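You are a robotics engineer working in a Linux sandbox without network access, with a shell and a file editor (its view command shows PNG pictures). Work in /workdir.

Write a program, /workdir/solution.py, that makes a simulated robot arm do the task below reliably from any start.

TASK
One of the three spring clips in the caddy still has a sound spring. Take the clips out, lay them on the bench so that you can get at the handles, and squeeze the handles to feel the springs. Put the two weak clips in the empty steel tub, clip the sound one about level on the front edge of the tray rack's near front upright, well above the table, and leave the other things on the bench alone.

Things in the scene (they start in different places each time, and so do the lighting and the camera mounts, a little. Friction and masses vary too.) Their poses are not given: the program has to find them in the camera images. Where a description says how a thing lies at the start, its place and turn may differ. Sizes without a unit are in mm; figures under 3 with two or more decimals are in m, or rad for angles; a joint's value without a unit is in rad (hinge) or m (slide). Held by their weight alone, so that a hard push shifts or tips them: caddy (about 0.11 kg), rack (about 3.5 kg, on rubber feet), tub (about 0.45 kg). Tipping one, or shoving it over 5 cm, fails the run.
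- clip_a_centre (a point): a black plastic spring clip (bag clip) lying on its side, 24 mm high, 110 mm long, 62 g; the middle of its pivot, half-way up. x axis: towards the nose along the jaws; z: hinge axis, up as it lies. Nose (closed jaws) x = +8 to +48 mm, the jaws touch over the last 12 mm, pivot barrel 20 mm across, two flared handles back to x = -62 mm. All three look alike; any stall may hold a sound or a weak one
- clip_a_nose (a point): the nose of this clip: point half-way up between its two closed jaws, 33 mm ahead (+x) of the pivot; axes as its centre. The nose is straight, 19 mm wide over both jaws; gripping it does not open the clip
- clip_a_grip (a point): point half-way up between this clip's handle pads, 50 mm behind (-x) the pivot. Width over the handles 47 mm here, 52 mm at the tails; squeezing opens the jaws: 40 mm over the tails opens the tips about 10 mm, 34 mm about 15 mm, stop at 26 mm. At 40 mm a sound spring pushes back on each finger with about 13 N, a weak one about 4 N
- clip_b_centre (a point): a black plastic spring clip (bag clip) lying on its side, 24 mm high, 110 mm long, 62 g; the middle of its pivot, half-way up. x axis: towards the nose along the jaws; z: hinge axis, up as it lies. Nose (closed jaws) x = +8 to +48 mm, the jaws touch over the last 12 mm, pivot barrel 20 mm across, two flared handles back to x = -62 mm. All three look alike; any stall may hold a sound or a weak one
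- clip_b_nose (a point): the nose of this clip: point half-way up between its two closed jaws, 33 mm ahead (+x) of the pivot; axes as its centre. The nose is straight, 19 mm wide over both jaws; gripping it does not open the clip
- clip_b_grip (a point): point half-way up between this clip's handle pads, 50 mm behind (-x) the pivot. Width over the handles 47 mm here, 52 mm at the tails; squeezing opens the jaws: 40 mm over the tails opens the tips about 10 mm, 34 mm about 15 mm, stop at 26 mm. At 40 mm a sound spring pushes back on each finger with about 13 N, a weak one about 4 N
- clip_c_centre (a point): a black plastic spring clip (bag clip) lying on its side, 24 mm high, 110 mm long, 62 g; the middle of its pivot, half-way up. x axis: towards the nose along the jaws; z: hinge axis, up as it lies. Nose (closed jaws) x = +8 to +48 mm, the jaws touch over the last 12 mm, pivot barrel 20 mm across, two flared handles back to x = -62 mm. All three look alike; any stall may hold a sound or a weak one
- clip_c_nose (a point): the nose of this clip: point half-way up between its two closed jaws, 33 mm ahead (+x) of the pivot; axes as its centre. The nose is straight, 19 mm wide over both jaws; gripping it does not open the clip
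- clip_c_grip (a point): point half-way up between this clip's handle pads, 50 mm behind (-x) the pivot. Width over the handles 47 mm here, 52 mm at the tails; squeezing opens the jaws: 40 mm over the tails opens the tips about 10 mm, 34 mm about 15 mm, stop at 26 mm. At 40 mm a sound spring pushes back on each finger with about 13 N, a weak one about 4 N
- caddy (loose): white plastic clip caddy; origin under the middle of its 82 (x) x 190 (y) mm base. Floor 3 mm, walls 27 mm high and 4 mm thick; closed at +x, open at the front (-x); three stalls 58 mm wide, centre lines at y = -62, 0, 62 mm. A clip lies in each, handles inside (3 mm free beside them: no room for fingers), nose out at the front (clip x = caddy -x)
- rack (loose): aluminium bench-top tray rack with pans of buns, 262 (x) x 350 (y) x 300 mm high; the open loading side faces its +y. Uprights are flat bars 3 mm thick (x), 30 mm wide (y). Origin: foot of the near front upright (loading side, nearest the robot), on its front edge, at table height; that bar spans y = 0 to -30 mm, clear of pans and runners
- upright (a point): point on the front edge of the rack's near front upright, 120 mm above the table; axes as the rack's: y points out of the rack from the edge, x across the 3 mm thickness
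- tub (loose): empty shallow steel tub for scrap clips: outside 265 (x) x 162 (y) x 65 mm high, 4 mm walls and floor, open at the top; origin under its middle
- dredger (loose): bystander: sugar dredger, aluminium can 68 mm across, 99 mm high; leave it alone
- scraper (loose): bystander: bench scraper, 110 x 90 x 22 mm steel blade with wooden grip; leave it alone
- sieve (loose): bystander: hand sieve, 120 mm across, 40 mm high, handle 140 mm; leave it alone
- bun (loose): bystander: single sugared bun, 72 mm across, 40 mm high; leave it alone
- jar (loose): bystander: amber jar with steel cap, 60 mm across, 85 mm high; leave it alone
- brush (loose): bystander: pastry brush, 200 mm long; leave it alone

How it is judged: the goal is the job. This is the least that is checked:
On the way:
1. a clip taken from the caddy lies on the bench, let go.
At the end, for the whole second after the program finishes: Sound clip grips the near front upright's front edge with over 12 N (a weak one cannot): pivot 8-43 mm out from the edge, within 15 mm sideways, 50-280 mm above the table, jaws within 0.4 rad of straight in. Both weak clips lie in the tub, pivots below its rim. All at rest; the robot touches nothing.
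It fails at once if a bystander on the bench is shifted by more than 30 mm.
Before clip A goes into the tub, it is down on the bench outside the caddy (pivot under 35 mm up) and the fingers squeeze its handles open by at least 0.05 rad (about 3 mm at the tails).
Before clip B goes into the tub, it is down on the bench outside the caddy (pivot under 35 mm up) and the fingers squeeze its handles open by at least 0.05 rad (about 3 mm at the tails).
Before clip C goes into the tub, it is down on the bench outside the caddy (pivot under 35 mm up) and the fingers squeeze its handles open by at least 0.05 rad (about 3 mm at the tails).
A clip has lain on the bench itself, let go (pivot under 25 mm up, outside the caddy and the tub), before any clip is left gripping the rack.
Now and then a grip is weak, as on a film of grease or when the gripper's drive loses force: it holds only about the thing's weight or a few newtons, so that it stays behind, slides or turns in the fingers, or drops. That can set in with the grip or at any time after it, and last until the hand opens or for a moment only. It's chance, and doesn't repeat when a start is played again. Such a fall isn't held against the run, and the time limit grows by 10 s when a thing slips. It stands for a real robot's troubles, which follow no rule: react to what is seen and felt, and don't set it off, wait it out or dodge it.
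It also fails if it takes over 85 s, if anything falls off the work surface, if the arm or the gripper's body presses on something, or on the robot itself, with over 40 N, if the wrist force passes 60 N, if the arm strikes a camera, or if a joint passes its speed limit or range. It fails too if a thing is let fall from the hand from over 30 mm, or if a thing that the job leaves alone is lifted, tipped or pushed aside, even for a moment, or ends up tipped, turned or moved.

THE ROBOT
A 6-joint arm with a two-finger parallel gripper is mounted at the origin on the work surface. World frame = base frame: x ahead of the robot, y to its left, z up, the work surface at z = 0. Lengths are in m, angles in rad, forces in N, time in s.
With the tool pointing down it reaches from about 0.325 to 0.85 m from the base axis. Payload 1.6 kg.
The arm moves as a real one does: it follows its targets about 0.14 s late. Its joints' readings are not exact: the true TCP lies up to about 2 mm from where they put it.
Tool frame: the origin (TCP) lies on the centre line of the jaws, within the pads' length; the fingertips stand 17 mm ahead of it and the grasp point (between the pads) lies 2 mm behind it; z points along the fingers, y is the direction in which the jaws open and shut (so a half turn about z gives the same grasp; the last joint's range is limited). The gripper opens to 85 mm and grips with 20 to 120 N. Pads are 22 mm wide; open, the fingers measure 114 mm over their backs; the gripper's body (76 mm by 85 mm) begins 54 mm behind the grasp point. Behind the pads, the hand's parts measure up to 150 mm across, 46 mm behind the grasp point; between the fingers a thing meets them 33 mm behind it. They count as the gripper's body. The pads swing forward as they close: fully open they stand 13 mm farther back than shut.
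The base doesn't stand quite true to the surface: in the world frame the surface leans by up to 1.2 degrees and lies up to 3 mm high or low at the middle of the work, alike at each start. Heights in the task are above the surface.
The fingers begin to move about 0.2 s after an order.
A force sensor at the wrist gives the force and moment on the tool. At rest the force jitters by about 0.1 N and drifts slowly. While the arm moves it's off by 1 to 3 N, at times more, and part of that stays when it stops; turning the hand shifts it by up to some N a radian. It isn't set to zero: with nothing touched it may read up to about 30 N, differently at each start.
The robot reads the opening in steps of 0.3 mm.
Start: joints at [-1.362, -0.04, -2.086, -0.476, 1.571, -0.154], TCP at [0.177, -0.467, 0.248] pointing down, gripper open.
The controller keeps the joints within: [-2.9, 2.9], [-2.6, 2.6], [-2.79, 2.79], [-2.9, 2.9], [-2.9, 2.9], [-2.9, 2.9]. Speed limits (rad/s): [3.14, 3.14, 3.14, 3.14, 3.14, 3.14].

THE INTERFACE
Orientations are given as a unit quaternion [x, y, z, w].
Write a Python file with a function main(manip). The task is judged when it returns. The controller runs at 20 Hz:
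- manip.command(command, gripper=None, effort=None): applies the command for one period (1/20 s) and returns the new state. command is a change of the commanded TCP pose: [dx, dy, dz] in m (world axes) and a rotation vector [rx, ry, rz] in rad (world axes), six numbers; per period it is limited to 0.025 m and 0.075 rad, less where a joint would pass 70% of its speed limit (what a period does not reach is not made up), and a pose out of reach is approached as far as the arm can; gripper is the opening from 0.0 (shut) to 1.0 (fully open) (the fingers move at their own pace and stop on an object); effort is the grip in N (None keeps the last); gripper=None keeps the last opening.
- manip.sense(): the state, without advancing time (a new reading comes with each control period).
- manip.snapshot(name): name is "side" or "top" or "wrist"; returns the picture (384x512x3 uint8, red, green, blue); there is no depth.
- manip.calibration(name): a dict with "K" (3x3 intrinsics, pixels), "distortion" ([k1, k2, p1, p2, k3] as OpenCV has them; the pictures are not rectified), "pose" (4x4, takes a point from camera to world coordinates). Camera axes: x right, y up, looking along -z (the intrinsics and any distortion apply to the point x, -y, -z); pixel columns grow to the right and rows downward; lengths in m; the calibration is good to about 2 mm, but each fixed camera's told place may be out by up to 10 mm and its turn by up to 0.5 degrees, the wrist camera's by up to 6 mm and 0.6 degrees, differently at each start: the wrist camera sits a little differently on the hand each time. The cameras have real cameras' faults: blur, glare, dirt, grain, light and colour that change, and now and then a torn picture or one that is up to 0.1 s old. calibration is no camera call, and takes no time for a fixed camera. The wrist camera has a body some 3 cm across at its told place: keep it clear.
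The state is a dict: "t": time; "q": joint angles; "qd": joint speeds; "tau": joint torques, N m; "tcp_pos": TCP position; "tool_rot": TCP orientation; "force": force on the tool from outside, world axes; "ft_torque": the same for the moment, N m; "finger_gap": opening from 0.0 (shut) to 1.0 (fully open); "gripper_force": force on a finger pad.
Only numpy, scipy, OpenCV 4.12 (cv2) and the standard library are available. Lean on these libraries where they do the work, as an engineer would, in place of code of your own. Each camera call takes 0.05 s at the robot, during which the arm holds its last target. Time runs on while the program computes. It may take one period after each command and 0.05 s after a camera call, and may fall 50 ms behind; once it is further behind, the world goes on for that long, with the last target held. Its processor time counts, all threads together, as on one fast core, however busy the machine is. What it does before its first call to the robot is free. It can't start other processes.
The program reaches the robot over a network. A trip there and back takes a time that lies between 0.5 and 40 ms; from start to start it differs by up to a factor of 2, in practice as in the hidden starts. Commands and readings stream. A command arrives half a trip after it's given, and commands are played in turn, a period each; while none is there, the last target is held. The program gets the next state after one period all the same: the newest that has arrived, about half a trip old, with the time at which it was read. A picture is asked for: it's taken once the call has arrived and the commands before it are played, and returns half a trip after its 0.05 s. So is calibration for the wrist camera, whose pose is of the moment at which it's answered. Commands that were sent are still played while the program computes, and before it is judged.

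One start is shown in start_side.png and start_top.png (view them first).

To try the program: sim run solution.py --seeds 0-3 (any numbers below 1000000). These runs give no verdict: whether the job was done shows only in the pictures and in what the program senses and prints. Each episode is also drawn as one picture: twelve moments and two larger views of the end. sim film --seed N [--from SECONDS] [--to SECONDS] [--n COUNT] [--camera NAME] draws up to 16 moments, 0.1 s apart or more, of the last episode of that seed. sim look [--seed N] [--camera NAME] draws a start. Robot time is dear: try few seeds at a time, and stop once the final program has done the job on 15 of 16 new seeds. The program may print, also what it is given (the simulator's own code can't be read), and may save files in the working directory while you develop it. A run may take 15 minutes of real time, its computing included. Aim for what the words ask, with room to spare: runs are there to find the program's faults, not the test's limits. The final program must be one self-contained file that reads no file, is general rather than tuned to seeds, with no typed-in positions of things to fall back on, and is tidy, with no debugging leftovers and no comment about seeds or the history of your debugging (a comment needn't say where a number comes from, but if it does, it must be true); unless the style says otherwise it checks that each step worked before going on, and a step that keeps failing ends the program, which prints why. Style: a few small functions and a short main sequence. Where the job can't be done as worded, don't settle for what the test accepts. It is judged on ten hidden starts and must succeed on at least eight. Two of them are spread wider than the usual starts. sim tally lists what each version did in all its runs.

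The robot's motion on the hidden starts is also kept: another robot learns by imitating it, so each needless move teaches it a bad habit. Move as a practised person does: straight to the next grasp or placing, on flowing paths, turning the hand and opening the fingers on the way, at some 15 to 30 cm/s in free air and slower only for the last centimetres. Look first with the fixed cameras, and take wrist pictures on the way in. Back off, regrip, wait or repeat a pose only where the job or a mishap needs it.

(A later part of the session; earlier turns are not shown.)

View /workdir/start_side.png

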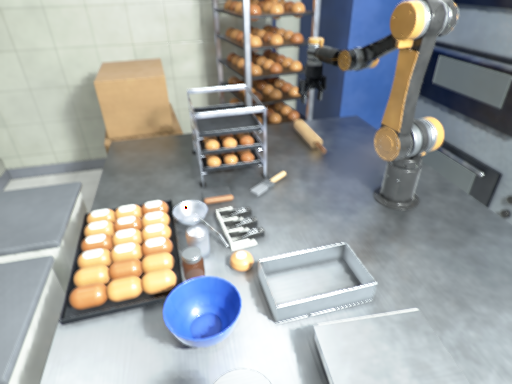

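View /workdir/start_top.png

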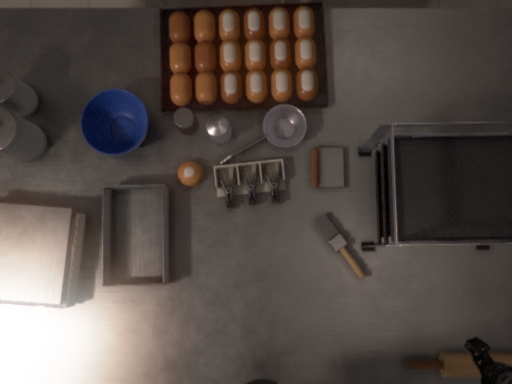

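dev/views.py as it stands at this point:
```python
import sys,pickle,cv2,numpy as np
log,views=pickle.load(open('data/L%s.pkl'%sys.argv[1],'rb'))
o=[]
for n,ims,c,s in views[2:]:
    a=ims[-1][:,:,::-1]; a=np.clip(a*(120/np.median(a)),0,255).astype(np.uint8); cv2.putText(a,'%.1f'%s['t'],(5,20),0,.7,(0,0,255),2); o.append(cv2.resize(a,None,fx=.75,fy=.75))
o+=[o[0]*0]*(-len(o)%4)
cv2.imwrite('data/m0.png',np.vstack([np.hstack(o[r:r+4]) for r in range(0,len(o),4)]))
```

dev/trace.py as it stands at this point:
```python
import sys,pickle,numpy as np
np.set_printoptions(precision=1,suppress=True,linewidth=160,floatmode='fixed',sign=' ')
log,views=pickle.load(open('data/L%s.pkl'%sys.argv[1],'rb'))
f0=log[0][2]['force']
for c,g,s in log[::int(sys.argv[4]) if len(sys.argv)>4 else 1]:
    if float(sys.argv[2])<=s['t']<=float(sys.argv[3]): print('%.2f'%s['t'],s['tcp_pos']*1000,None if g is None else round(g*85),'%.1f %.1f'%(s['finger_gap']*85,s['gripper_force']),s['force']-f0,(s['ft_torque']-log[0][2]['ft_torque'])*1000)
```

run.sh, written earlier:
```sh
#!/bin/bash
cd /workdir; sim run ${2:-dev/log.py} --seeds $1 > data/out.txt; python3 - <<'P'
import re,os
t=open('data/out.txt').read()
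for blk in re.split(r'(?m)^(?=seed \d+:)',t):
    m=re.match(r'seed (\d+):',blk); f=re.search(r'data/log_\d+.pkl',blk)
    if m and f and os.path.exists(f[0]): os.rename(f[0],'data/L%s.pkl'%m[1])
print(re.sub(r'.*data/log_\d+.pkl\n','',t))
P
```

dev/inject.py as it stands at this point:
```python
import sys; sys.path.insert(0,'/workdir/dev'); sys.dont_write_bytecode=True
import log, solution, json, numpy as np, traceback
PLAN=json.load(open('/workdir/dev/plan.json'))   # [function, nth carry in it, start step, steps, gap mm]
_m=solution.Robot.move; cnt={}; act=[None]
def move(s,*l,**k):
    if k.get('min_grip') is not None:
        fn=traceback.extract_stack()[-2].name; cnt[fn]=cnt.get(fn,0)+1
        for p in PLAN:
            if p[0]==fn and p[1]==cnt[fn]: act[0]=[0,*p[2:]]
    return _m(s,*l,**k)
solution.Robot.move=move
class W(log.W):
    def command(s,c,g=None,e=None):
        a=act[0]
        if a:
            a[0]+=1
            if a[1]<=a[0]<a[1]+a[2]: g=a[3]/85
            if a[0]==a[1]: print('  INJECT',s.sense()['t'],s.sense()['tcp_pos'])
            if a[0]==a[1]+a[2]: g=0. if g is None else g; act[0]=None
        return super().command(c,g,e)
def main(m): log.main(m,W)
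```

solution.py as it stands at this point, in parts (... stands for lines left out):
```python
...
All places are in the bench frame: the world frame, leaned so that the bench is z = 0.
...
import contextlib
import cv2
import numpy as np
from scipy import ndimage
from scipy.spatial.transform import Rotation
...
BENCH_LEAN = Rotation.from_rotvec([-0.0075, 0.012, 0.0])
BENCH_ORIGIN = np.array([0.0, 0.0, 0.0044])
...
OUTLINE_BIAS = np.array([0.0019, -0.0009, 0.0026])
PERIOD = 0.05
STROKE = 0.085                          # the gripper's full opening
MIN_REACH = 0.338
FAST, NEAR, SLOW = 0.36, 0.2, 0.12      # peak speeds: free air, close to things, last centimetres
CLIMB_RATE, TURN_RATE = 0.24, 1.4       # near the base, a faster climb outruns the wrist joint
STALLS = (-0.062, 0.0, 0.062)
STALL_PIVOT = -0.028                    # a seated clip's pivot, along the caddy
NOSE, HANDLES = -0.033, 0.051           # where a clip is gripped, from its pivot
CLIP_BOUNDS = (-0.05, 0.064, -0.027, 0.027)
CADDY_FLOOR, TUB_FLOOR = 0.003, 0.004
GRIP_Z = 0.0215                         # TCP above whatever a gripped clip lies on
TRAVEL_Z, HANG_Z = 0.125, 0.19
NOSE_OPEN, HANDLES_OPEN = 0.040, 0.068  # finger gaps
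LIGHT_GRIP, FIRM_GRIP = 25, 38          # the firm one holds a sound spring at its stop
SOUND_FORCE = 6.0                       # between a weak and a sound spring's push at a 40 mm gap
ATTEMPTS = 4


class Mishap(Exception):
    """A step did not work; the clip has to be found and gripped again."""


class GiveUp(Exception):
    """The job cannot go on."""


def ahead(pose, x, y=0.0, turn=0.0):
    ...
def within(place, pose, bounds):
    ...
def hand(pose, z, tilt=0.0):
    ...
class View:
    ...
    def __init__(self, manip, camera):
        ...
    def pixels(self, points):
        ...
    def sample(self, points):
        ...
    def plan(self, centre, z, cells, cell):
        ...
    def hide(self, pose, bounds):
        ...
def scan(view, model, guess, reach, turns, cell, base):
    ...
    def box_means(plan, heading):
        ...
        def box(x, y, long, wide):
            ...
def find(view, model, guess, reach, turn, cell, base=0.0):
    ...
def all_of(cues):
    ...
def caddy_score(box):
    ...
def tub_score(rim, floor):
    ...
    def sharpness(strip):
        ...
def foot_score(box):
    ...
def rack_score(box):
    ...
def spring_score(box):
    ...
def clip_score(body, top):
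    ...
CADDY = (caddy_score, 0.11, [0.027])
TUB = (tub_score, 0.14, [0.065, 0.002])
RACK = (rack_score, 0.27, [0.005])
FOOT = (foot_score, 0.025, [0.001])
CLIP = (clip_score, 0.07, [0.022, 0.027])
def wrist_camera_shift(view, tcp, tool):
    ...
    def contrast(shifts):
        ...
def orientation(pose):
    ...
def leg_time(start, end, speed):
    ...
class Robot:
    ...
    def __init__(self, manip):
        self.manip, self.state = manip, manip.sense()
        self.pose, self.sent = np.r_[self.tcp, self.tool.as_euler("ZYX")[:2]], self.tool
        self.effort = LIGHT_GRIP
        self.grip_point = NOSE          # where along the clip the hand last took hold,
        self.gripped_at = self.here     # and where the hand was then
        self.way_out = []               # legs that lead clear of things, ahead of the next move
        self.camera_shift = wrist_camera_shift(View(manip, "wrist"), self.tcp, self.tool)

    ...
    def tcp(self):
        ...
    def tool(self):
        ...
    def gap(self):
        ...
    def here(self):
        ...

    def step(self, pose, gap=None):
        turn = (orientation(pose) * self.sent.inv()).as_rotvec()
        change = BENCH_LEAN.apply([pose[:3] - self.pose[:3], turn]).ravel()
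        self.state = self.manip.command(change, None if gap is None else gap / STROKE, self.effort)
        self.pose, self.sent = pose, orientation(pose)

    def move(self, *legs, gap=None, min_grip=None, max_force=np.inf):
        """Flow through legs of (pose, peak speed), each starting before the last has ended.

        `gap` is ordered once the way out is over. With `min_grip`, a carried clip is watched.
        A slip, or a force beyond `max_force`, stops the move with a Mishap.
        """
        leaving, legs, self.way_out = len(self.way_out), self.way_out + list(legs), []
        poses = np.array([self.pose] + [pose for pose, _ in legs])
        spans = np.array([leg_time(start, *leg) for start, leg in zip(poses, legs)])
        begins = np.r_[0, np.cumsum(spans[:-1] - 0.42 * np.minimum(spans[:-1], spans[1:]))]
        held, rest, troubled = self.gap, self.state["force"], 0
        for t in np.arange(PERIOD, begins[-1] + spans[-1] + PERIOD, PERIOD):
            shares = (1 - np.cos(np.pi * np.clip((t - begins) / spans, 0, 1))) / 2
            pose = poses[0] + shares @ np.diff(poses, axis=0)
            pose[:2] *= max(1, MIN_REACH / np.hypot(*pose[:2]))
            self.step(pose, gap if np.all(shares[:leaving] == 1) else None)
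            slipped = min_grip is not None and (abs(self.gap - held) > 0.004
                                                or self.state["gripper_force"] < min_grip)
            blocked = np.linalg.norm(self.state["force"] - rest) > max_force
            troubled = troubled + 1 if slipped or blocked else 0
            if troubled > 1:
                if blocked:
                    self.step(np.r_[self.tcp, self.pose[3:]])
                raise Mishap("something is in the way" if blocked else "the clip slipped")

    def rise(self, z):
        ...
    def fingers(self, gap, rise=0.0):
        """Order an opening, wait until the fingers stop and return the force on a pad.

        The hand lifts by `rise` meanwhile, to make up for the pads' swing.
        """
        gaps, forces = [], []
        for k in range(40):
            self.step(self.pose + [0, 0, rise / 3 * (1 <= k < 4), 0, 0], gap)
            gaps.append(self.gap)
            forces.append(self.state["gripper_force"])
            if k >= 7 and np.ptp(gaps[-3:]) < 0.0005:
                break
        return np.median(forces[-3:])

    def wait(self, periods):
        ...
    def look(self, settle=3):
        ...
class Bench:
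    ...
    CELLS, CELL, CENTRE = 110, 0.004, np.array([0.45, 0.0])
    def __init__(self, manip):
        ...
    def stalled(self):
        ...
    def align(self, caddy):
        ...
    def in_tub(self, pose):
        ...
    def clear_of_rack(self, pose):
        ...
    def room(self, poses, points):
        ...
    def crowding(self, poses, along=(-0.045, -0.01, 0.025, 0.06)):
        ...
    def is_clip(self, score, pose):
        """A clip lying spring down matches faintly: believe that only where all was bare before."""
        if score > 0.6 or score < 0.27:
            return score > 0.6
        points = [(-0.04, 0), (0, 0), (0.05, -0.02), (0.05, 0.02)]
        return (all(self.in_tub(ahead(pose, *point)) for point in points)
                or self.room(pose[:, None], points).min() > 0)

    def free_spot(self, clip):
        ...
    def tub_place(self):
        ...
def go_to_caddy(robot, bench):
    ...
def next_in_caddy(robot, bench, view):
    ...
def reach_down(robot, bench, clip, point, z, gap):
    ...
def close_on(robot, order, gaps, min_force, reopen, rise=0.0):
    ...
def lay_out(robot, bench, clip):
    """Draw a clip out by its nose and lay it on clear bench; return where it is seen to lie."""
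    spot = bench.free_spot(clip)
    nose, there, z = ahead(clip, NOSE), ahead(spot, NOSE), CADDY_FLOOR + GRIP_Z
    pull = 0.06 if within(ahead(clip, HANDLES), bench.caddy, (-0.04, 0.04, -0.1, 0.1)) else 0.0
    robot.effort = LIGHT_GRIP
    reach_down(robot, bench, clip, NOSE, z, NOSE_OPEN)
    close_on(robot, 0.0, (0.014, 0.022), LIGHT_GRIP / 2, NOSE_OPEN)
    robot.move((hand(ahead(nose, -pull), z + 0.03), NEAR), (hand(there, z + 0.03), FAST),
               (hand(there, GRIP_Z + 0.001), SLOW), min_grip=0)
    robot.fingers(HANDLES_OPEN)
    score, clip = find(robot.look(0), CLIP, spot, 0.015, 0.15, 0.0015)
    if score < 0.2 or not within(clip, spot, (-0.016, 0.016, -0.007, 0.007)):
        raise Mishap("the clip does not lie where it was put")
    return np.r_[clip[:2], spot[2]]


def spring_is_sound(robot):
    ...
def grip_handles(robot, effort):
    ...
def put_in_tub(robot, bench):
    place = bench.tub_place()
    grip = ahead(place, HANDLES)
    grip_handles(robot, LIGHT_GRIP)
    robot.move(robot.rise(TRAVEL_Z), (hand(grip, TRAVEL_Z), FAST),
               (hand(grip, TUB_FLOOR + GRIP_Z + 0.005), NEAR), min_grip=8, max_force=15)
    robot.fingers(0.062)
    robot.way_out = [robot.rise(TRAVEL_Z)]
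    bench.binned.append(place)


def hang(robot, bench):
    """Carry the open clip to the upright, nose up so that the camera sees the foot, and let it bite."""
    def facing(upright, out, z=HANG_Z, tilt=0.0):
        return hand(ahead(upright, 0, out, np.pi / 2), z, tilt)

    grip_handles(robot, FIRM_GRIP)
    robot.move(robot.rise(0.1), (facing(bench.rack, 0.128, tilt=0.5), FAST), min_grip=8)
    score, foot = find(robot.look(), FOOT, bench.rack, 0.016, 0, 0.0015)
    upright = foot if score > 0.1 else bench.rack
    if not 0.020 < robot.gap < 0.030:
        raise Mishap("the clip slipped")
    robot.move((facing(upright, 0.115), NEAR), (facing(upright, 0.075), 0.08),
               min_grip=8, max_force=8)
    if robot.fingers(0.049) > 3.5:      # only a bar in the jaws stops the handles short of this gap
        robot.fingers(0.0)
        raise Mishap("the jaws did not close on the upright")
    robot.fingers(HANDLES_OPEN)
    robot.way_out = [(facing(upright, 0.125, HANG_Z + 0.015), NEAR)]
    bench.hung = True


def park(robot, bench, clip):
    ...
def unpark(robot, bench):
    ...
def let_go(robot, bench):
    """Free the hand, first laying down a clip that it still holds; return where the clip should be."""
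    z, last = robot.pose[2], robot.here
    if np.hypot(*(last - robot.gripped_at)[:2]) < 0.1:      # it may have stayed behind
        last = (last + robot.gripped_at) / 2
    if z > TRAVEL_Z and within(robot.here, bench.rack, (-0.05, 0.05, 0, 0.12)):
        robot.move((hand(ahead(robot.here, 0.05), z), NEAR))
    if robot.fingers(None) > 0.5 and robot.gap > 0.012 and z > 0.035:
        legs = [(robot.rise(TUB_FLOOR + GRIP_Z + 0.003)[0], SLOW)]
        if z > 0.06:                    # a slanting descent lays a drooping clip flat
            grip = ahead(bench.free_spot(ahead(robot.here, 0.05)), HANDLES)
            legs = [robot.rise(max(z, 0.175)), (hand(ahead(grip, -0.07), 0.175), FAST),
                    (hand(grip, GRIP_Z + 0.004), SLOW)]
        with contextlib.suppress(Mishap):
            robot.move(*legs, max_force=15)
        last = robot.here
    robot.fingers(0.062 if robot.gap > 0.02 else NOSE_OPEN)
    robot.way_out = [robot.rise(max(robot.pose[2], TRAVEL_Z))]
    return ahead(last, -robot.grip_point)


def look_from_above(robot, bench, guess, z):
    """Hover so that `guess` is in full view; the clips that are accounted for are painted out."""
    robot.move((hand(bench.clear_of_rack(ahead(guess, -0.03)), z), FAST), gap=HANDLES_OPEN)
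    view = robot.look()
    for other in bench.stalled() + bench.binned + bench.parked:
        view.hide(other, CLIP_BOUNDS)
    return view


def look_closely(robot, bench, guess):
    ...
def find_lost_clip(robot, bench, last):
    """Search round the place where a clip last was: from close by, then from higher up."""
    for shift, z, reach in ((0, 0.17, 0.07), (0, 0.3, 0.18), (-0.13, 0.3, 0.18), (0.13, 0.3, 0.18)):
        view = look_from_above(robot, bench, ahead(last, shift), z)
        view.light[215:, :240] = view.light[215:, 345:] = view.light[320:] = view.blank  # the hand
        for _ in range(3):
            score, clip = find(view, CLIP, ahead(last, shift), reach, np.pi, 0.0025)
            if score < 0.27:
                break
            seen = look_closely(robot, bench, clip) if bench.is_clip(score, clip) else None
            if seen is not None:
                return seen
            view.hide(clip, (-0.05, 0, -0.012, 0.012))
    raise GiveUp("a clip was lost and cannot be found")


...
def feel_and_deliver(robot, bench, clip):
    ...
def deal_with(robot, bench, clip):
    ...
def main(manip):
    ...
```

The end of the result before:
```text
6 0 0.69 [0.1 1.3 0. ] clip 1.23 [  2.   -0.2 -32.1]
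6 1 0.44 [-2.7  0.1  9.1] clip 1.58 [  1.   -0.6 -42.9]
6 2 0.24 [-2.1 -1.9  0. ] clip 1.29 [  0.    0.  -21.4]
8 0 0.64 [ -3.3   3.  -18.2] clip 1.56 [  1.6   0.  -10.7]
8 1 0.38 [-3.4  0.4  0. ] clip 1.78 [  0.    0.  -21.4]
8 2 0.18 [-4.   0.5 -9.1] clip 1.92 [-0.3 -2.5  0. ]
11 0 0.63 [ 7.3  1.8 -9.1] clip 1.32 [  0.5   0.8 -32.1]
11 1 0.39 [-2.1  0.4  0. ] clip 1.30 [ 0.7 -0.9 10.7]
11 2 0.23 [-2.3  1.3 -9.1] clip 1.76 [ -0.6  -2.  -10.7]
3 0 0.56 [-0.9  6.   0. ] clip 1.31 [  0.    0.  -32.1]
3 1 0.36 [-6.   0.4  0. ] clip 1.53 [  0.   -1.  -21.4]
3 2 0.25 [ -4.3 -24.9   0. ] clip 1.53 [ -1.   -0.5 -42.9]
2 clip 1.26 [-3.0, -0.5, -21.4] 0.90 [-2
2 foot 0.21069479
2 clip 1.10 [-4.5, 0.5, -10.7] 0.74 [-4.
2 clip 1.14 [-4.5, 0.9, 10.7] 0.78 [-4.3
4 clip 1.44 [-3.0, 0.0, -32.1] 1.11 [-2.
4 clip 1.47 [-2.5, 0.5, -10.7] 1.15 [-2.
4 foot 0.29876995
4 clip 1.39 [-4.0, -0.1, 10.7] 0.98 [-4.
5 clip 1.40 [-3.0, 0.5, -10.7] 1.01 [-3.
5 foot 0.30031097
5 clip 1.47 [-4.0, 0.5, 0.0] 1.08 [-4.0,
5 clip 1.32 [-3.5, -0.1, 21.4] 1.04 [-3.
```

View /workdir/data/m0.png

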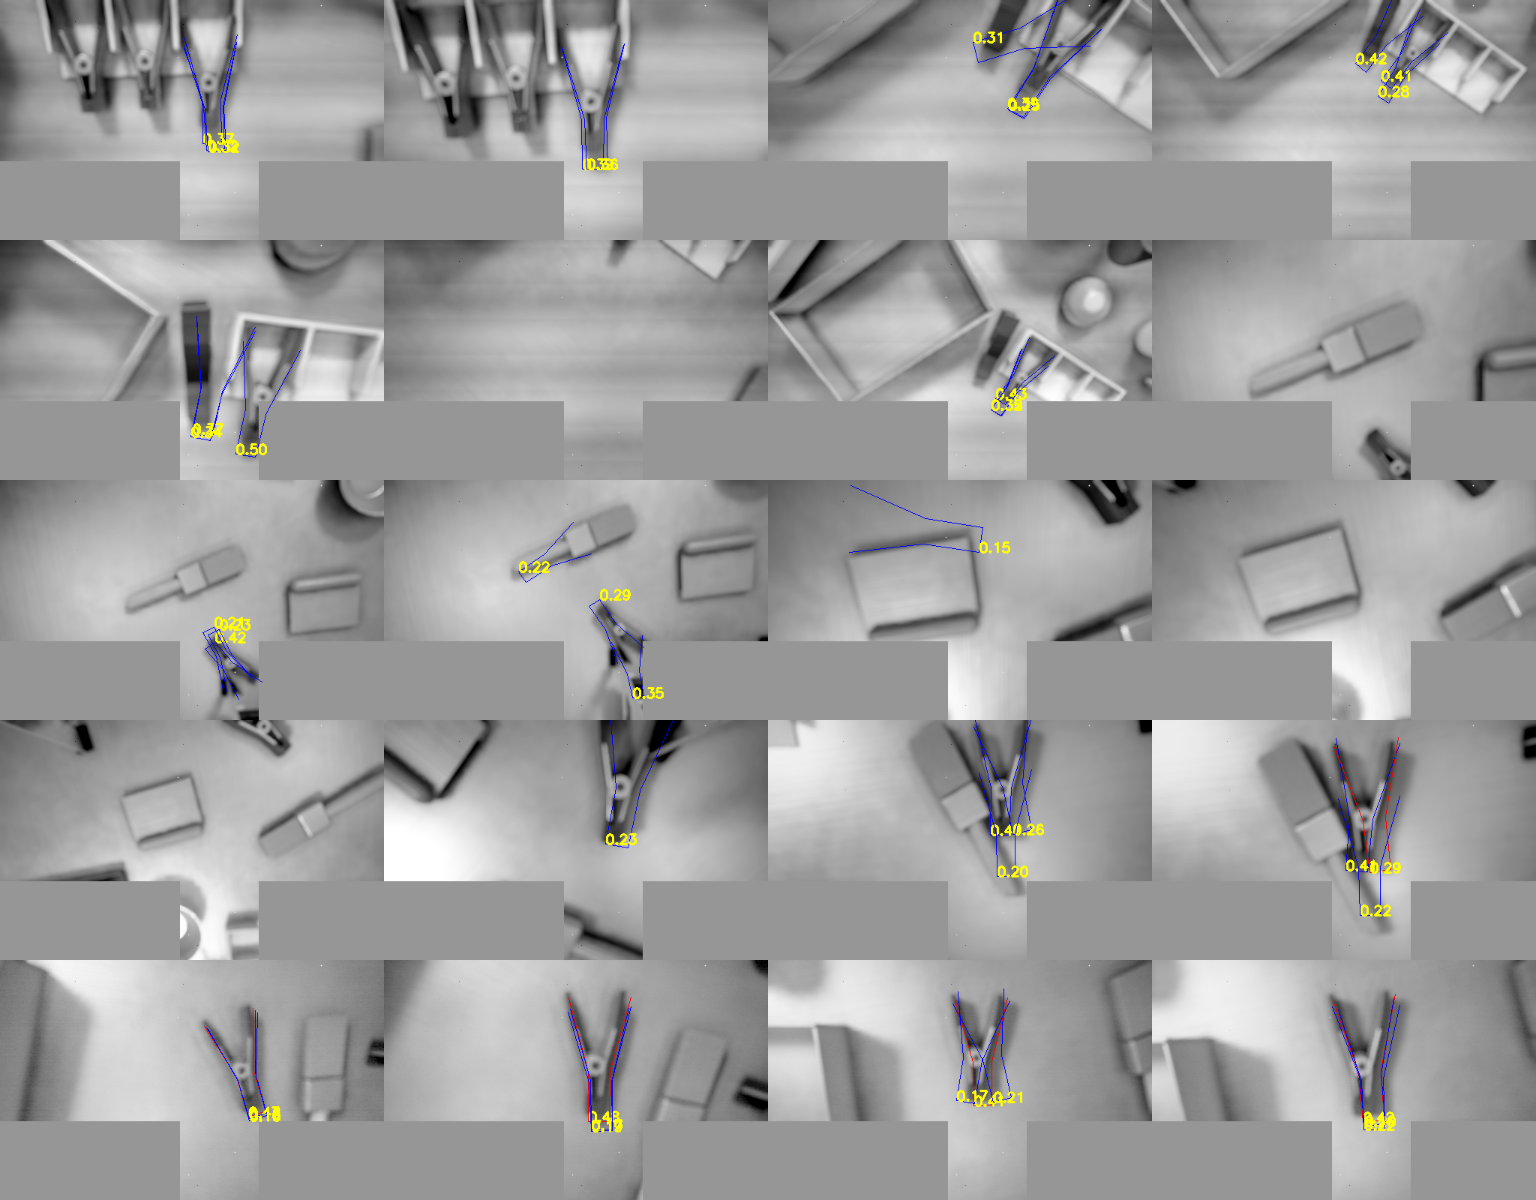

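```bash
cd /workdir; sed -i 's/if score > 0.6 or score < 0.27:/if score > 0.7 or score < 0.27:/; s/return score > 0.6/return score > 0.7/' solution.py
cat >> dev/inject.py <<'E'
_fd=solution.find; nf=[0]
def fd(v,m,*a):
    s,p=_fd(v,m,*a)
    if m is solution.FOOT:
        nf[0]+=1
        for q in PLAN:
            if q[0]=='foot' and q[1]==nf[0]: p=solution.ahead(p,q[2],q[3]); print('  INJECT foot')
    return s,p
solution.find=fd
E
echo '[["foot",1,0,0.035],["put_in_tub",1,10,6,50]]' > dev/plan.json; dev/run.sh 15 dev/inject.py; echo '[["foot",1,0.014,0],["put_in_tub",2,1,3,58]]' > dev/plan.json; dev/run.sh 16 dev/inject.py
```

```text
seed 15: ran (22.02 s, 3.67 s of it while the program computed)
  peaks (forces smoothed over 0.04 s; joint_speed as a share of its limit): {'wrist_N': 5.29, 'joint_speed': 0.4}
  printed:
      caddy 0.47 [ 0.6093 -0.0079 -0.5182] d [  59.3   -7.9 -518.2]
      tub_s 0.54 [0.4066 0.3671 0.1179] d [-13.4  87.1 117.9]
      rack_ 0.59 [ 0.4442 -0.3338  0.0833] d [-55.8  -3.8  83.3]
      caddy 0.59 [ 0.6073 -0.0113 -0.5091] d [-2.  -3.5  9.1]
      clip_ 1.53 [ 0.5518 -0.0513 -0.5305] d [ -0.9   0.5 -21.4]
      clip_ 1.20 [ 0.4243  0.0153 -0.4   ] d [ 0.3 -0.7  0. ]
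    the spring pushes back with 2.6 N
      INJECT 8.7167 [ 0.472  -0.0044  0.0713]
    mishap: the clip slipped
      clip_ 0.19 [0.5204 0.0149 0.4964] d [ 96.4 -25.1 696.4]
      clip_ 0.27 [ 0.4109 -0.1741 -2.3607] d [  -13.1  -214.1 -2160.7]
      clip_ 0.28 [ 0.4104 -0.1747 -2.3429] d [  -13.6  -214.7 -2142.9]
      clip_ 0.33 [ 0.4104 -0.1747 -2.3429] d [  -13.6  -214.7 -2142.9]
      clip_ 0.21 [ 0.0873  0.0268 -0.4679] d [-209.2  -39.  -267.9]
      clip_ 0.48 [ 0.6597 -0.0071  0.7643] d [108.3 -21.3 964.3]
      clip_ 0.32 [ 0.6651 -0.0092 -1.6286] d [  113.6   -23.4 -1428.6]
      clip_ 0.52 [ 0.6804 -0.0025 -1.8071] d [  129.    -16.7 -1607.1]
    giving up: a clip was lost and cannot be found
    end 20.725
seed 15 drawn, picture: /workdir/pics/film_44_15.png
1 run

seed 16: ran (58.48 s, 1.04 s of it while the program computed)
  peaks (forces smoothed over 0.04 s; joint_speed as a share of its limit): {'wrist_N': 29.25, 'joint_speed': 0.57}
  printed:
      caddy 0.63 [ 0.522  -0.0357 -0.5045] d [ -28.   -35.7 -504.5]
      tub_s 0.52 [ 0.5301  0.2131 -0.0964] d [110.1 -66.9 -96.4]
      rack_ 0.60 [ 0.386  -0.39   -0.0111] d [-114.   -60.   -11.1]
      caddy 0.60 [ 0.5262 -0.0274 -0.5136] d [ 4.2  8.4 -9.1]
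      clip_ 1.42 [ 0.47   -0.0668 -0.5565] d [ -1.3   0.8 -42.9]
      clip_ 1.49 [0.3596 0.0151 1.2   ] d [-0.4 -0.9  0. ]
    the spring pushes back with 10.8 N
      foot_ 0.32 [ 0.3946 -0.3832 -0.0111] d [ 4.5 -1.5  0. ]
      INJECT foot
    mishap: something is in the way
      clip_ 0.94 [ 0.354  -0.1292  1.8   ] d [ 2.  -1.2  0. ]
      clip_ 1.47 [ 0.3538 -0.1283  1.8   ] d [-0.2  1.   0. ]
    the spring pushes back with 11.4 N
      foot_ 0.32 [ 0.3926 -0.3907 -0.0111] d [ 2.4 -9.   0. ]
      bar 0.4
      clip_ 1.51 [ 0.4996 -0.0123 -0.5565] d [ -2.1   1.3 -42.9]
      clip_ 1.43 [0.3598 0.0155 1.2107] d [-0.2 -0.5 10.7]
    the spring pushes back with 2.7 N
      clip_ 1.50 [ 0.5292  0.0411 -0.5672] d [ -3.1   0.7 -53.6]
      clip_ 1.49 [0.36  0.016 1.2  ] d [0. 0. 0.]
    the spring pushes back with 2.7 N
      INJECT 45.75 [0.38  0.063 0.027]
    mishap: the clip slipped
      clip_ 1.12 [0.3631 0.0111 1.2   ] d [-0.1 -2.6  0. ]
      clip_ 1.47 [0.3639 0.0119 1.1893] d [  0.8   0.7 -10.7]
    the spring pushes back with 2.8 N
    done
    end 57.175
seed 16 drawn, picture: /workdir/pics/film_45_16.png
1 run
```

```bash
cd /workdir; python3 dev/views.py 15; python3 dev/trace.py 15 8.5 10.5 2
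```

View /workdir/data/m0.png

View /workdir/pics/film_45_16.png

```text
8.57 [472.1  -4.5  41.9] None 24.7 27.6 [-0.5 -0.3 -1.5] [ 29.4 -65.9  29.3]
8.67 [471.7  -4.4  60.2] None 24.7 27.6 [-0.8  0.6 -1.1] [ 42.6 -51.0  35.9]
8.77 [472.4  -4.5  82.7] 50 24.7 27.6 [-0.5 -0.4  0.2] [ 46.9 -64.6  17.7]
8.87 [472.8  -2.9 103.3] 50 24.7 27.7 [-0.5 -0.7  0.7] [ 30.5 -71.5  45.0]
8.97 [ 472.8    2.0  117.4] 50 29.3 3.6 [-0.6 -0.2  1.1] [ 23.5 -42.1  33.9]
9.07 [ 472.2   10.7  122.8] 0 44.0 2.0 [-0.5 -0.6  0.3] [ 63.3 -13.8  31.5]
9.17 [ 471.6   20.4  123.7] None 50.1 1.7 [-0.4  0.4 -0.8] [113.6 -11.2  22.2]
9.27 [ 471.8   22.4  124.2] None 45.2 2.2 [ 0.0  0.1 -0.3] [  62.0 -122.9   23.7]
9.37 [ 472.0   22.4  124.6] None 30.8 3.4 [-0.6  0.0 -0.1] [ 74.4  11.5  45.1]
9.47 [ 472.0   21.7  124.6] None 22.3 25.9 [-0.9 -0.1  0.3] [ 95.7  20.5  45.0]
9.57 [ 472.2   21.6  124.7] None 22.3 25.9 [-0.8  0.0  0.3] [ 80.4  37.4  52.0]
9.67 [ 472.1   21.2  125.1] None 22.3 25.9 [-0.8 -0.2 -0.8] [ 59.3 -11.1  21.0]
9.77 [ 471.6   21.3  130.6] None 22.3 25.9 [-0.7 -0.4 -2.1] [ 89.1   4.2  35.6]
9.87 [ 472.0   21.6  146.7] None 22.3 25.9 [ 0.4  0.4 -0.5] [ 64.6 -47.1  33.3]
9.97 [ 466.1   23.6  165.5] None 22.3 25.9 [ 1.9 -0.3  1.1] [  31.6 -146.2   21.1]
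10.07 [ 446.8   30.8  175.2] None 22.3 25.9 [ 1.3  0.3  0.7] [ 60.8 -39.9  35.6]
10.17 [ 424.8   40.4  176.6] None 22.3 25.9 [-2.4 -1.1 -0.2] [ 107.8  149.9   33.7]
10.27 [ 414.4   44.0  174.9] None 22.3 25.9 [-1.8  0.0  0.1] [ 109.4   52.3   31.4]
10.37 [ 412.6   44.5  171.7] None 22.3 25.9 [-0.8 -0.0 -0.0] [ 74.9  12.8  36.2]
10.47 [ 413.7   44.4  166.8] None 22.3 25.9 [-0.5  0.1  0.0] [ 75.8  12.5  38.1]
```

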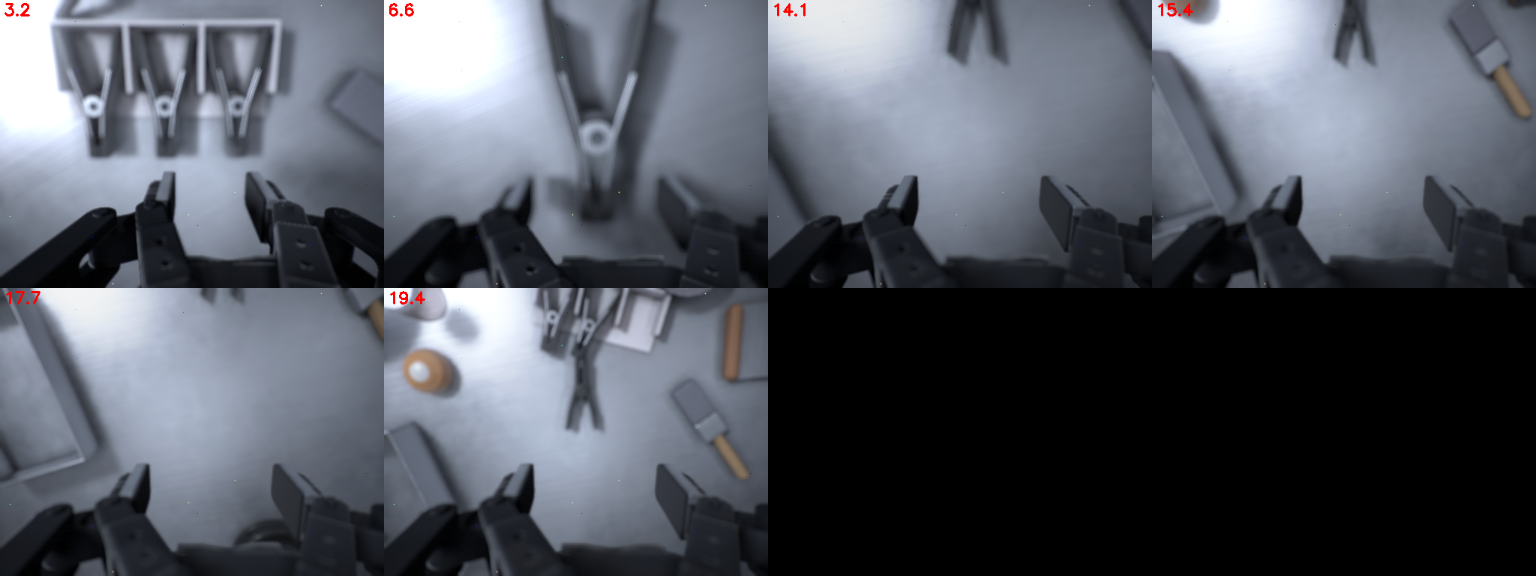

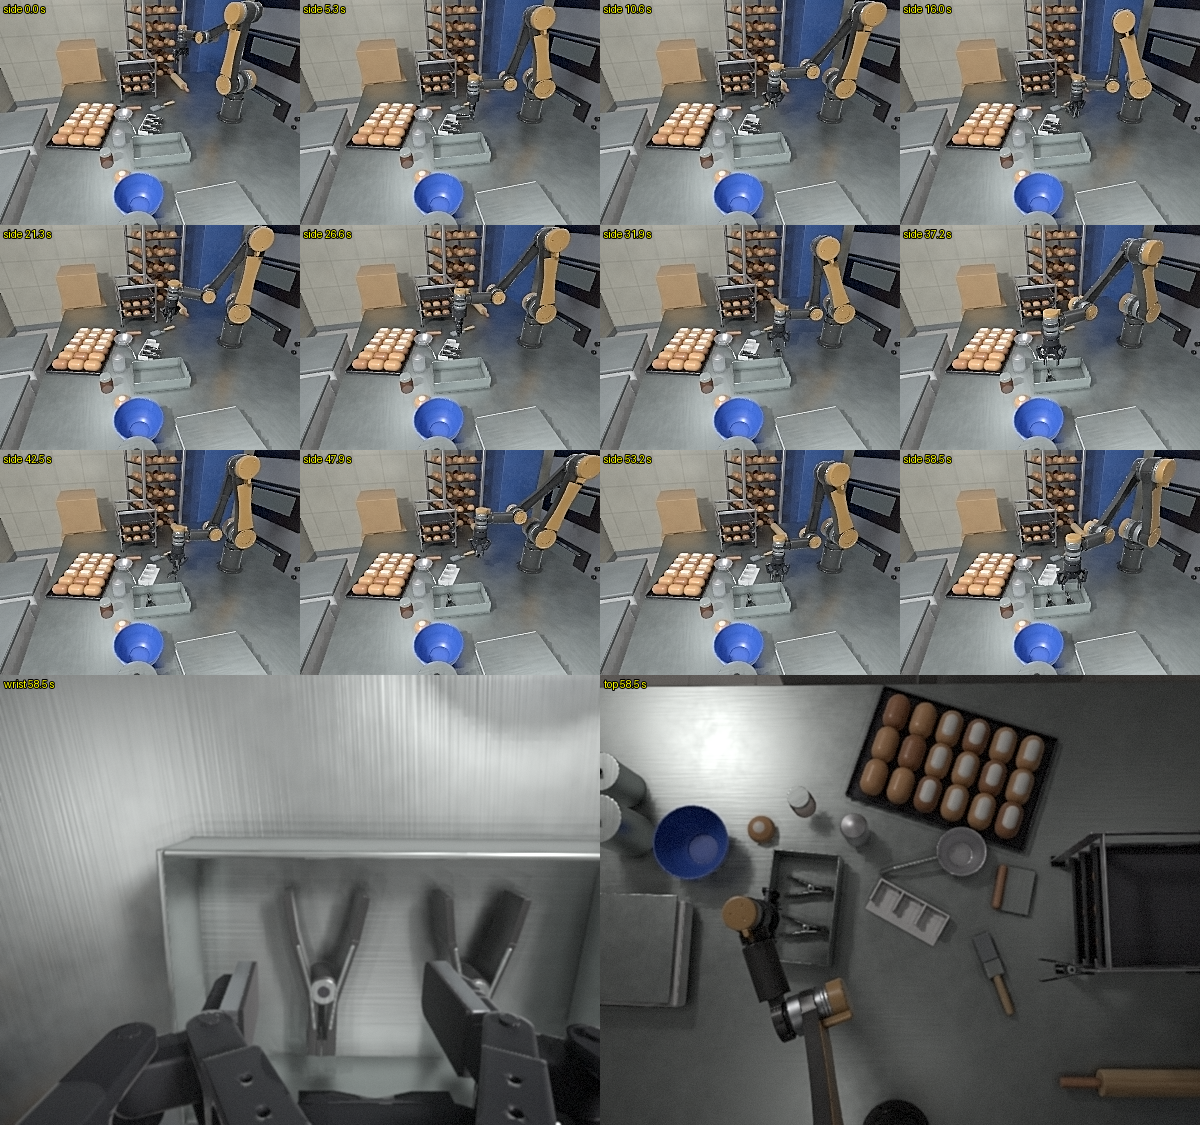

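```bash
cd /workdir; python3 - <<'E'
import pickle,numpy as np,glob
for f in sorted(glob.glob('data/L*.pkl')):
    log,_=pickle.load(open(f,'rb')); out=[];cur=[]
    for c,g,s in log:
        if g is None and s['gripper_force']>12 and 20<s['finger_gap']*85<30: cur.append((s['finger_gap']*85,s['gripper_force']))
        else:
            if len(cur)>15: a=np.array(cur); out.append('%.1f±%.1f F%.0f-%.0f'%(a[0,0],np.abs(a[:,0]-a[0,0]).max(),a[:,1].min(),a[:,1].max()))
            cur=[]
    print(f,out)
E
```

```text
data/L0.pkl ['23.5±0.0 F41-41', '24.4±0.0 F40-40', '23.8±0.0 F41-41']
data/L11.pkl ['24.4±0.0 F27-27', '24.4±0.0 F27-27', '24.4±0.0 F40-41']
data/L12.pkl ['24.7±0.0 F40-40', '24.7±0.0 F28-28']
data/L13.pkl []
data/L14.pkl ['24.4±0.0 F40-40', '24.4±0.0 F39-40', '25.0±0.0 F28-28', '24.7±0.0 F28-28']
data/L15.pkl ['23.2±1.2 F19-26']
data/L16.pkl ['24.4±0.0 F39-40', '24.7±0.0 F39-39', '24.7±0.0 F28-28', '24.1±0.0 F27-29', '24.7±0.0 F28-28']
data/L2.pkl ['24.4±0.0 F40-40', '24.7±0.0 F28-28', '24.7±0.0 F28-28']
data/L3.pkl ['24.7±0.0 F27-27', '24.7±0.0 F28-28', '24.7±0.0 F38-39']
data/L4.pkl ['24.7±0.0 F27-27', '24.4±0.0 F39-39', '24.4±0.0 F27-27']
data/L5.pkl ['24.1±0.0 F40-40', '24.4±0.0 F27-27', '24.7±0.3 F24-27']
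data/L6.pkl ['24.4±0.0 F27-27', '24.4±0.0 F41-41', '24.4±0.0 F27-27']
data/L8.pkl ['24.4±0.0 F27-27', '24.4±0.0 F40-40', '24.4±0.0 F27-27']
data/L9.pkl ['24.7±0.0 F28-28', '24.7±0.0 F28-28', '24.4±0.0 F40-40']
```

```bash
cd /workdir; python3 - <<'E'
s=open('solution.py').read()
def rep(a,b,n=1):
    global s
    assert s.count(a)==n,(a,s.count(a)); s=s.replace(a,b)
rep("def move(self, *legs, gap=None, min_grip=None, max_force=np.inf):","def move(self, *legs, gap=None, watch=(np.inf, -np.inf), max_force=np.inf):")
rep('''        `gap` is ordered once the way out is over. With `min_grip`, a carried clip is watched.
        A slip, or a force beyond `max_force`, stops the move with a Mishap.''','''        `gap` is ordered once the way out is over. A slip, as `watch` defines it, or a force
        beyond `max_force` stops the move with a Mishap.''')
rep('''            slipped = min_grip is not None and (abs(self.gap - held) > 0.004
                                                or self.state["gripper_force"] < min_grip)
''','''            slipped = abs(self.gap - held) > watch[0] or self.state["gripper_force"] < watch[1]
''')
rep("min_grip=0)","watch=WATCH_NOSE)")
rep("min_grip=8","watch=WATCH_HANDLES",3)
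rep("ATTEMPTS = 4\n","""ATTEMPTS = 4

# Signs of a slip: the most the gap may change, the least force on a pad. A clip held by its nose
# stays just above the bench, so only its loss matters; one held by its handles must not even droop.
WATCH_NOSE, WATCH_HANDLES = (0.004, -np.inf), (0.0008, 8.0)
""")
rep('''    robot.move(robot.rise(0.1), (facing(bench.rack, 0.128, tilt=0.5), FAST), watch=WATCH_HANDLES)
    score, foot = find(robot.look(), FOOT, bench.rack, 0.016, 0, 0.0015)
    upright = foot if score > 0.1 else bench.rack
    if not 0.020 < robot.gap < 0.030:
        raise Mishap("the clip slipped")
    robot.move((facing(upright, 0.115), NEAR), (facing(upright, 0.075), 0.08),
               watch''','''    robot.move(robot.rise(0.1), (facing(0.128, tilt=0.5), FAST), watch=WATCH_HANDLES)
    score, foot = find(robot.look(), FOOT, bench.rack, 0.016, 0, 0.0015)
    if score > 0.1:
        bench.rack = foot
    robot.move((facing(0.115), NEAR), (facing(0.075), 0.08), watch''')
rep('''    def facing(upright, out, z=HANG_Z, tilt=0.0):
        return hand(ahead(upright, 0,''','''    def facing(out, z=HANG_Z, tilt=0.0):
        return hand(ahead(bench.rack, 0,''')
rep("facing(upright, 0.125,","facing(0.125,")
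rep("held, rest, troubled = self.gap, self.state","rest, troubled = self.state")
rep("abs(self.gap - held)","abs(self.gap - self.held_gap)")
rep('''                break
        return np.median(forces[-3:])''','''                break
        self.held_gap = self.gap
        return np.median(forces[-3:])''')
rep("        self.effort = LIGHT_GRIP\n        self.grip","        self.effort, self.held_gap = LIGHT_GRIP, self.gap\n        self.grip")
rep('''        last = (last + robot.gripped_at) / 2
''','''        last = (last + robot.gripped_at) / 2
    last = ahead(last, -robot.grip_point)
''')
rep("        last = robot.here\n    robot.fingers(0.062","        last = robot.here               # it may have come to lie either way round\n    robot.fingers(0.062")
rep("    return ahead(last, -robot.grip_point)\n","    return last\n")
rep("robot.move((hand(bench.clear_of_rack(ahead(guess, -0.03)), z), FAST), gap=HANDLES_OPEN)","above = ahead(guess, np.interp(z, (TRAVEL_Z, 0.3), (-0.035, -0.01)))\n    robot.move((hand(bench.clear_of_rack(above), z), FAST), gap=HANDLES_OPEN)")
rep("(-0.13, 0.3, 0.18), (0.13, 0.3, 0.18)","(0.13, 0.3, 0.18), (-0.13, 0.3, 0.18)")
rep('''        for _ in range(3):
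            score, clip = find(view, CLIP, ahead(last''','''        if z > 0.2:
            view.hide(bench.caddy, (-0.045, 0.045, -0.1, 0.1))
        for _ in range(3):
            score, clip = find(view, CLIP, ahead(last''')
open('solution.py','w').write(s)
E
sed -i "s/k.get('min_grip') is not None/'watch' in k/" dev/inject.py; echo '[["foot",1,0,0.035],["put_in_tub",1,10,6,50]]' > dev/plan.json; dev/run.sh 15 dev/inject.py; dev/run.sh 17-22 | grep -v -E "clip_ [1-9]|pushes back with (2|10|11)"
```

```text
seed 15: ran (22.22 s, 3.67 s of it while the program computed)
  peaks (forces smoothed over 0.04 s; joint_speed as a share of its limit): {'wrist_N': 5.5, 'joint_speed': 0.33}
  printed:
      caddy 0.47 [ 0.6093 -0.0079 -0.5182] d [  59.3   -7.9 -518.2]
      tub_s 0.54 [0.4066 0.3671 0.1179] d [-13.4  87.1 117.9]
      rack_ 0.59 [ 0.4442 -0.3338  0.0833] d [-55.8  -3.8  83.3]
      caddy 0.58 [ 0.6076 -0.0108 -0.5182] d [-1.7 -2.9  0. ]
      clip_ 1.51 [ 0.5521 -0.0516 -0.5289] d [ -0.5  -0.9 -10.7]
      clip_ 1.20 [ 0.4238  0.0155 -0.4   ] d [-0.2 -0.5  0. ]
    the spring pushes back with 2.6 N
      INJECT 8.825 [ 0.4716 -0.0042  0.0713]
    mishap: the clip slipped
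      clip_ 0.41 [0.5156 0.0046 2.8536] d [  49.6  -17.3 3053.6]
      clip_ 0.34 [ 0.5164  0.0159 -3.0393] d [   50.4    -6.  -2839.3]
      clip_ 0.40 [0.5137 0.0062 2.8893] d [  47.7  -15.7 3089.3]
      clip_ 0.29 [ 0.4126 -0.1751 -2.325 ] d [  -53.4  -197.  -2125. ]
      clip_ 0.31 [ 0.4132 -0.1757 -2.3607] d [  -52.8  -197.5 -2160.7]
      clip_ 0.31 [ 0.4132 -0.1757 -2.3607] d [  -52.8  -197.5 -2160.7]
      clip_ 0.41 [ 0.6654 -0.0066 -0.7   ] d [  72.    -2.6 -500. ]
      clip_ 0.17 [ 0.6658 -0.0097 -2.6643] d [   72.4    -5.7 -2464.3]
      clip_ 0.24 [ 0.4067 -0.1736 -2.1821] d [   68.1  -221.3 -1982.1]
    giving up: a clip was lost and cannot be found
    end 20.9167
seed 15 drawn, picture: /workdir/pics/film_46_15.png
1 run

seed 17: ran (40.15 s, 0.65 s of it while the program computed)
  peaks (forces smoothed over 0.04 s; joint_speed as a share of its limit): {'wrist_N': 10.26, 'joint_speed': 0.47}
  printed:
      caddy 0.67 [ 0.4923 -0.1161 -0.1909] d [ -57.7 -116.1 -190.9]
      tub_s 0.59 [0.4772 0.3146 0.1393] d [ 57.2  34.6 139.3]
      rack_ 0.40 [ 0.5115 -0.337  -0.0833] d [ 11.5  -7.  -83.3]
      caddy 0.64 [ 0.5026 -0.1252 -0.2   ] d [10.3 -9.1 -9.1]
      foot_ 0.25 [ 0.5256 -0.3474 -0.0833] d [ 3.9 -1.3  0. ]
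      bar 0.4
    done
    end 38.8417
seed 18: ran (36.57 s, 0.66 s of it while the program computed)
  peaks (forces smoothed over 0.04 s; joint_speed as a share of its limit): {'wrist_N': 8.56, 'joint_speed': 0.57}
  printed:
      caddy 0.56 [ 0.5629 -0.0151 -0.0545] d [ 12.9 -15.1 -54.5]
      tub_s 0.55 [ 0.4491  0.203  -0.075 ] d [ 29.1 -77.  -75. ]
      rack_ 0.59 [ 0.4475 -0.3775  0.1056] d [-52.5 -47.5 105.6]
      caddy 0.57 [ 0.5604 -0.0209 -0.0818] d [ -2.5  -5.8 -27.3]
      foot_ 0.24 [ 0.4478 -0.3905  0.1056] d [ 2.8 -7.2  0. ]
      bar 0.2
    the spring pushes back with 3.0 N
    done
    end 35.2583
seed 19: ran (37.37 s, 0.69 s of it while the program computed)
  peaks (forces smoothed over 0.04 s; joint_speed as a share of its limit): {'wrist_N': 8.13, 'joint_speed': 0.58}
  printed:
      caddy 0.58 [ 0.575   0.004  -0.1227] d [  25.     4.  -122.7]
      tub_s 0.57 [0.396  0.398  0.0214] d [-24.  118.   21.4]
      rack_ 0.49 [ 0.3695 -0.3358 -0.1056] d [-130.5   -5.8 -105.6]
      caddy 0.58 [ 0.5661 -0.0061 -0.15  ] d [ -8.9 -10.1 -27.3]
      foot_ 0.27 [ 0.3573 -0.3476 -0.1056] d [-3.2 -1.7  0. ]
      bar 0.3
    the spring pushes back with 3.1 N
    done
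    end 36.0583
seed 20: ran (38.96 s, 0.63 s of it while the program computed)
  peaks (forces smoothed over 0.04 s; joint_speed as a share of its limit): {'wrist_N': 11.15, 'joint_speed': 0.57}
  printed:
      caddy 0.53 [ 0.5327  0.0466 -0.0682] d [-17.3  46.6 -68.2]
      tub_s 0.54 [ 0.3564  0.2721 -0.075 ] d [-63.6  -7.9 -75. ]
      rack_ 0.56 [ 0.5084 -0.4307  0.0778] d [   8.4 -100.7   77.8]
      caddy 0.54 [ 0.5327  0.0526 -0.0864] d [ -0.1   6.  -18.2]
      foot_ 0.43 [ 0.5081 -0.4216  0.0778] d [-0.2  3.   0. ]
      bar 0.1
    done
    end 37.65
seed 21: ran (38.92 s, 0.59 s of it while the program computed)
  peaks (forces smoothed over 0.04 s; joint_speed as a share of its limit): {'wrist_N': 10.77, 'joint_speed': 0.51}
  printed:
      caddy 0.46 [0.5161 0.1584 0.2045] d [-33.9 158.4 204.5]
      tub_s 0.53 [0.3727 0.392  0.1929] d [-47.3 112.  192.9]
      rack_ 0.49 [ 0.4506 -0.3632  0.0833] d [-49.4 -33.2  83.3]
      caddy 0.58 [0.5048 0.1472 0.1955] d [-11.3 -11.2  -9.1]
      foot_ 0.28 [ 0.4437 -0.3726  0.0833] d [4.4 1.9 0. ]
      bar 0.5
    done
    end 37.6083
seed 22: ran (38.92 s, 0.61 s of it while the program computed)
  peaks (forces smoothed over 0.04 s; joint_speed as a share of its limit): {'wrist_N': 11.24, 'joint_speed': 0.56}
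  printed:
      caddy 0.53 [ 0.5094 -0.0247 -0.15  ] d [ -40.6  -24.7 -150. ]
      tub_s 0.53 [ 0.3797  0.3412 -0.1071] d [ -40.3   61.2 -107.1]
      rack_ 0.58 [ 0.5051 -0.3319  0.0333] d [ 5.1 -1.9 33.3]
      caddy 0.67 [ 0.5143 -0.0241 -0.1409] d [4.8 0.6 9.1]
      foot_ 0.50 [ 0.5124 -0.3302  0.0333] d [2.5 1.1 0. ]
      bar 0.4
    done
    end 37.6083
seed 17 drawn, picture: /workdir/pics/film_52_17.png
seed 18 drawn, picture: /workdir/pics/film_52_18.png
seed 19 drawn, picture: /workdir/pics/film_52_19.png
seed 20 drawn, picture: /workdir/pics/film_52_20.png
seed 21 drawn, picture: /workdir/pics/film_52_21.png
seed 22 drawn, picture: /workdir/pics/film_52_22.png
6 run
```

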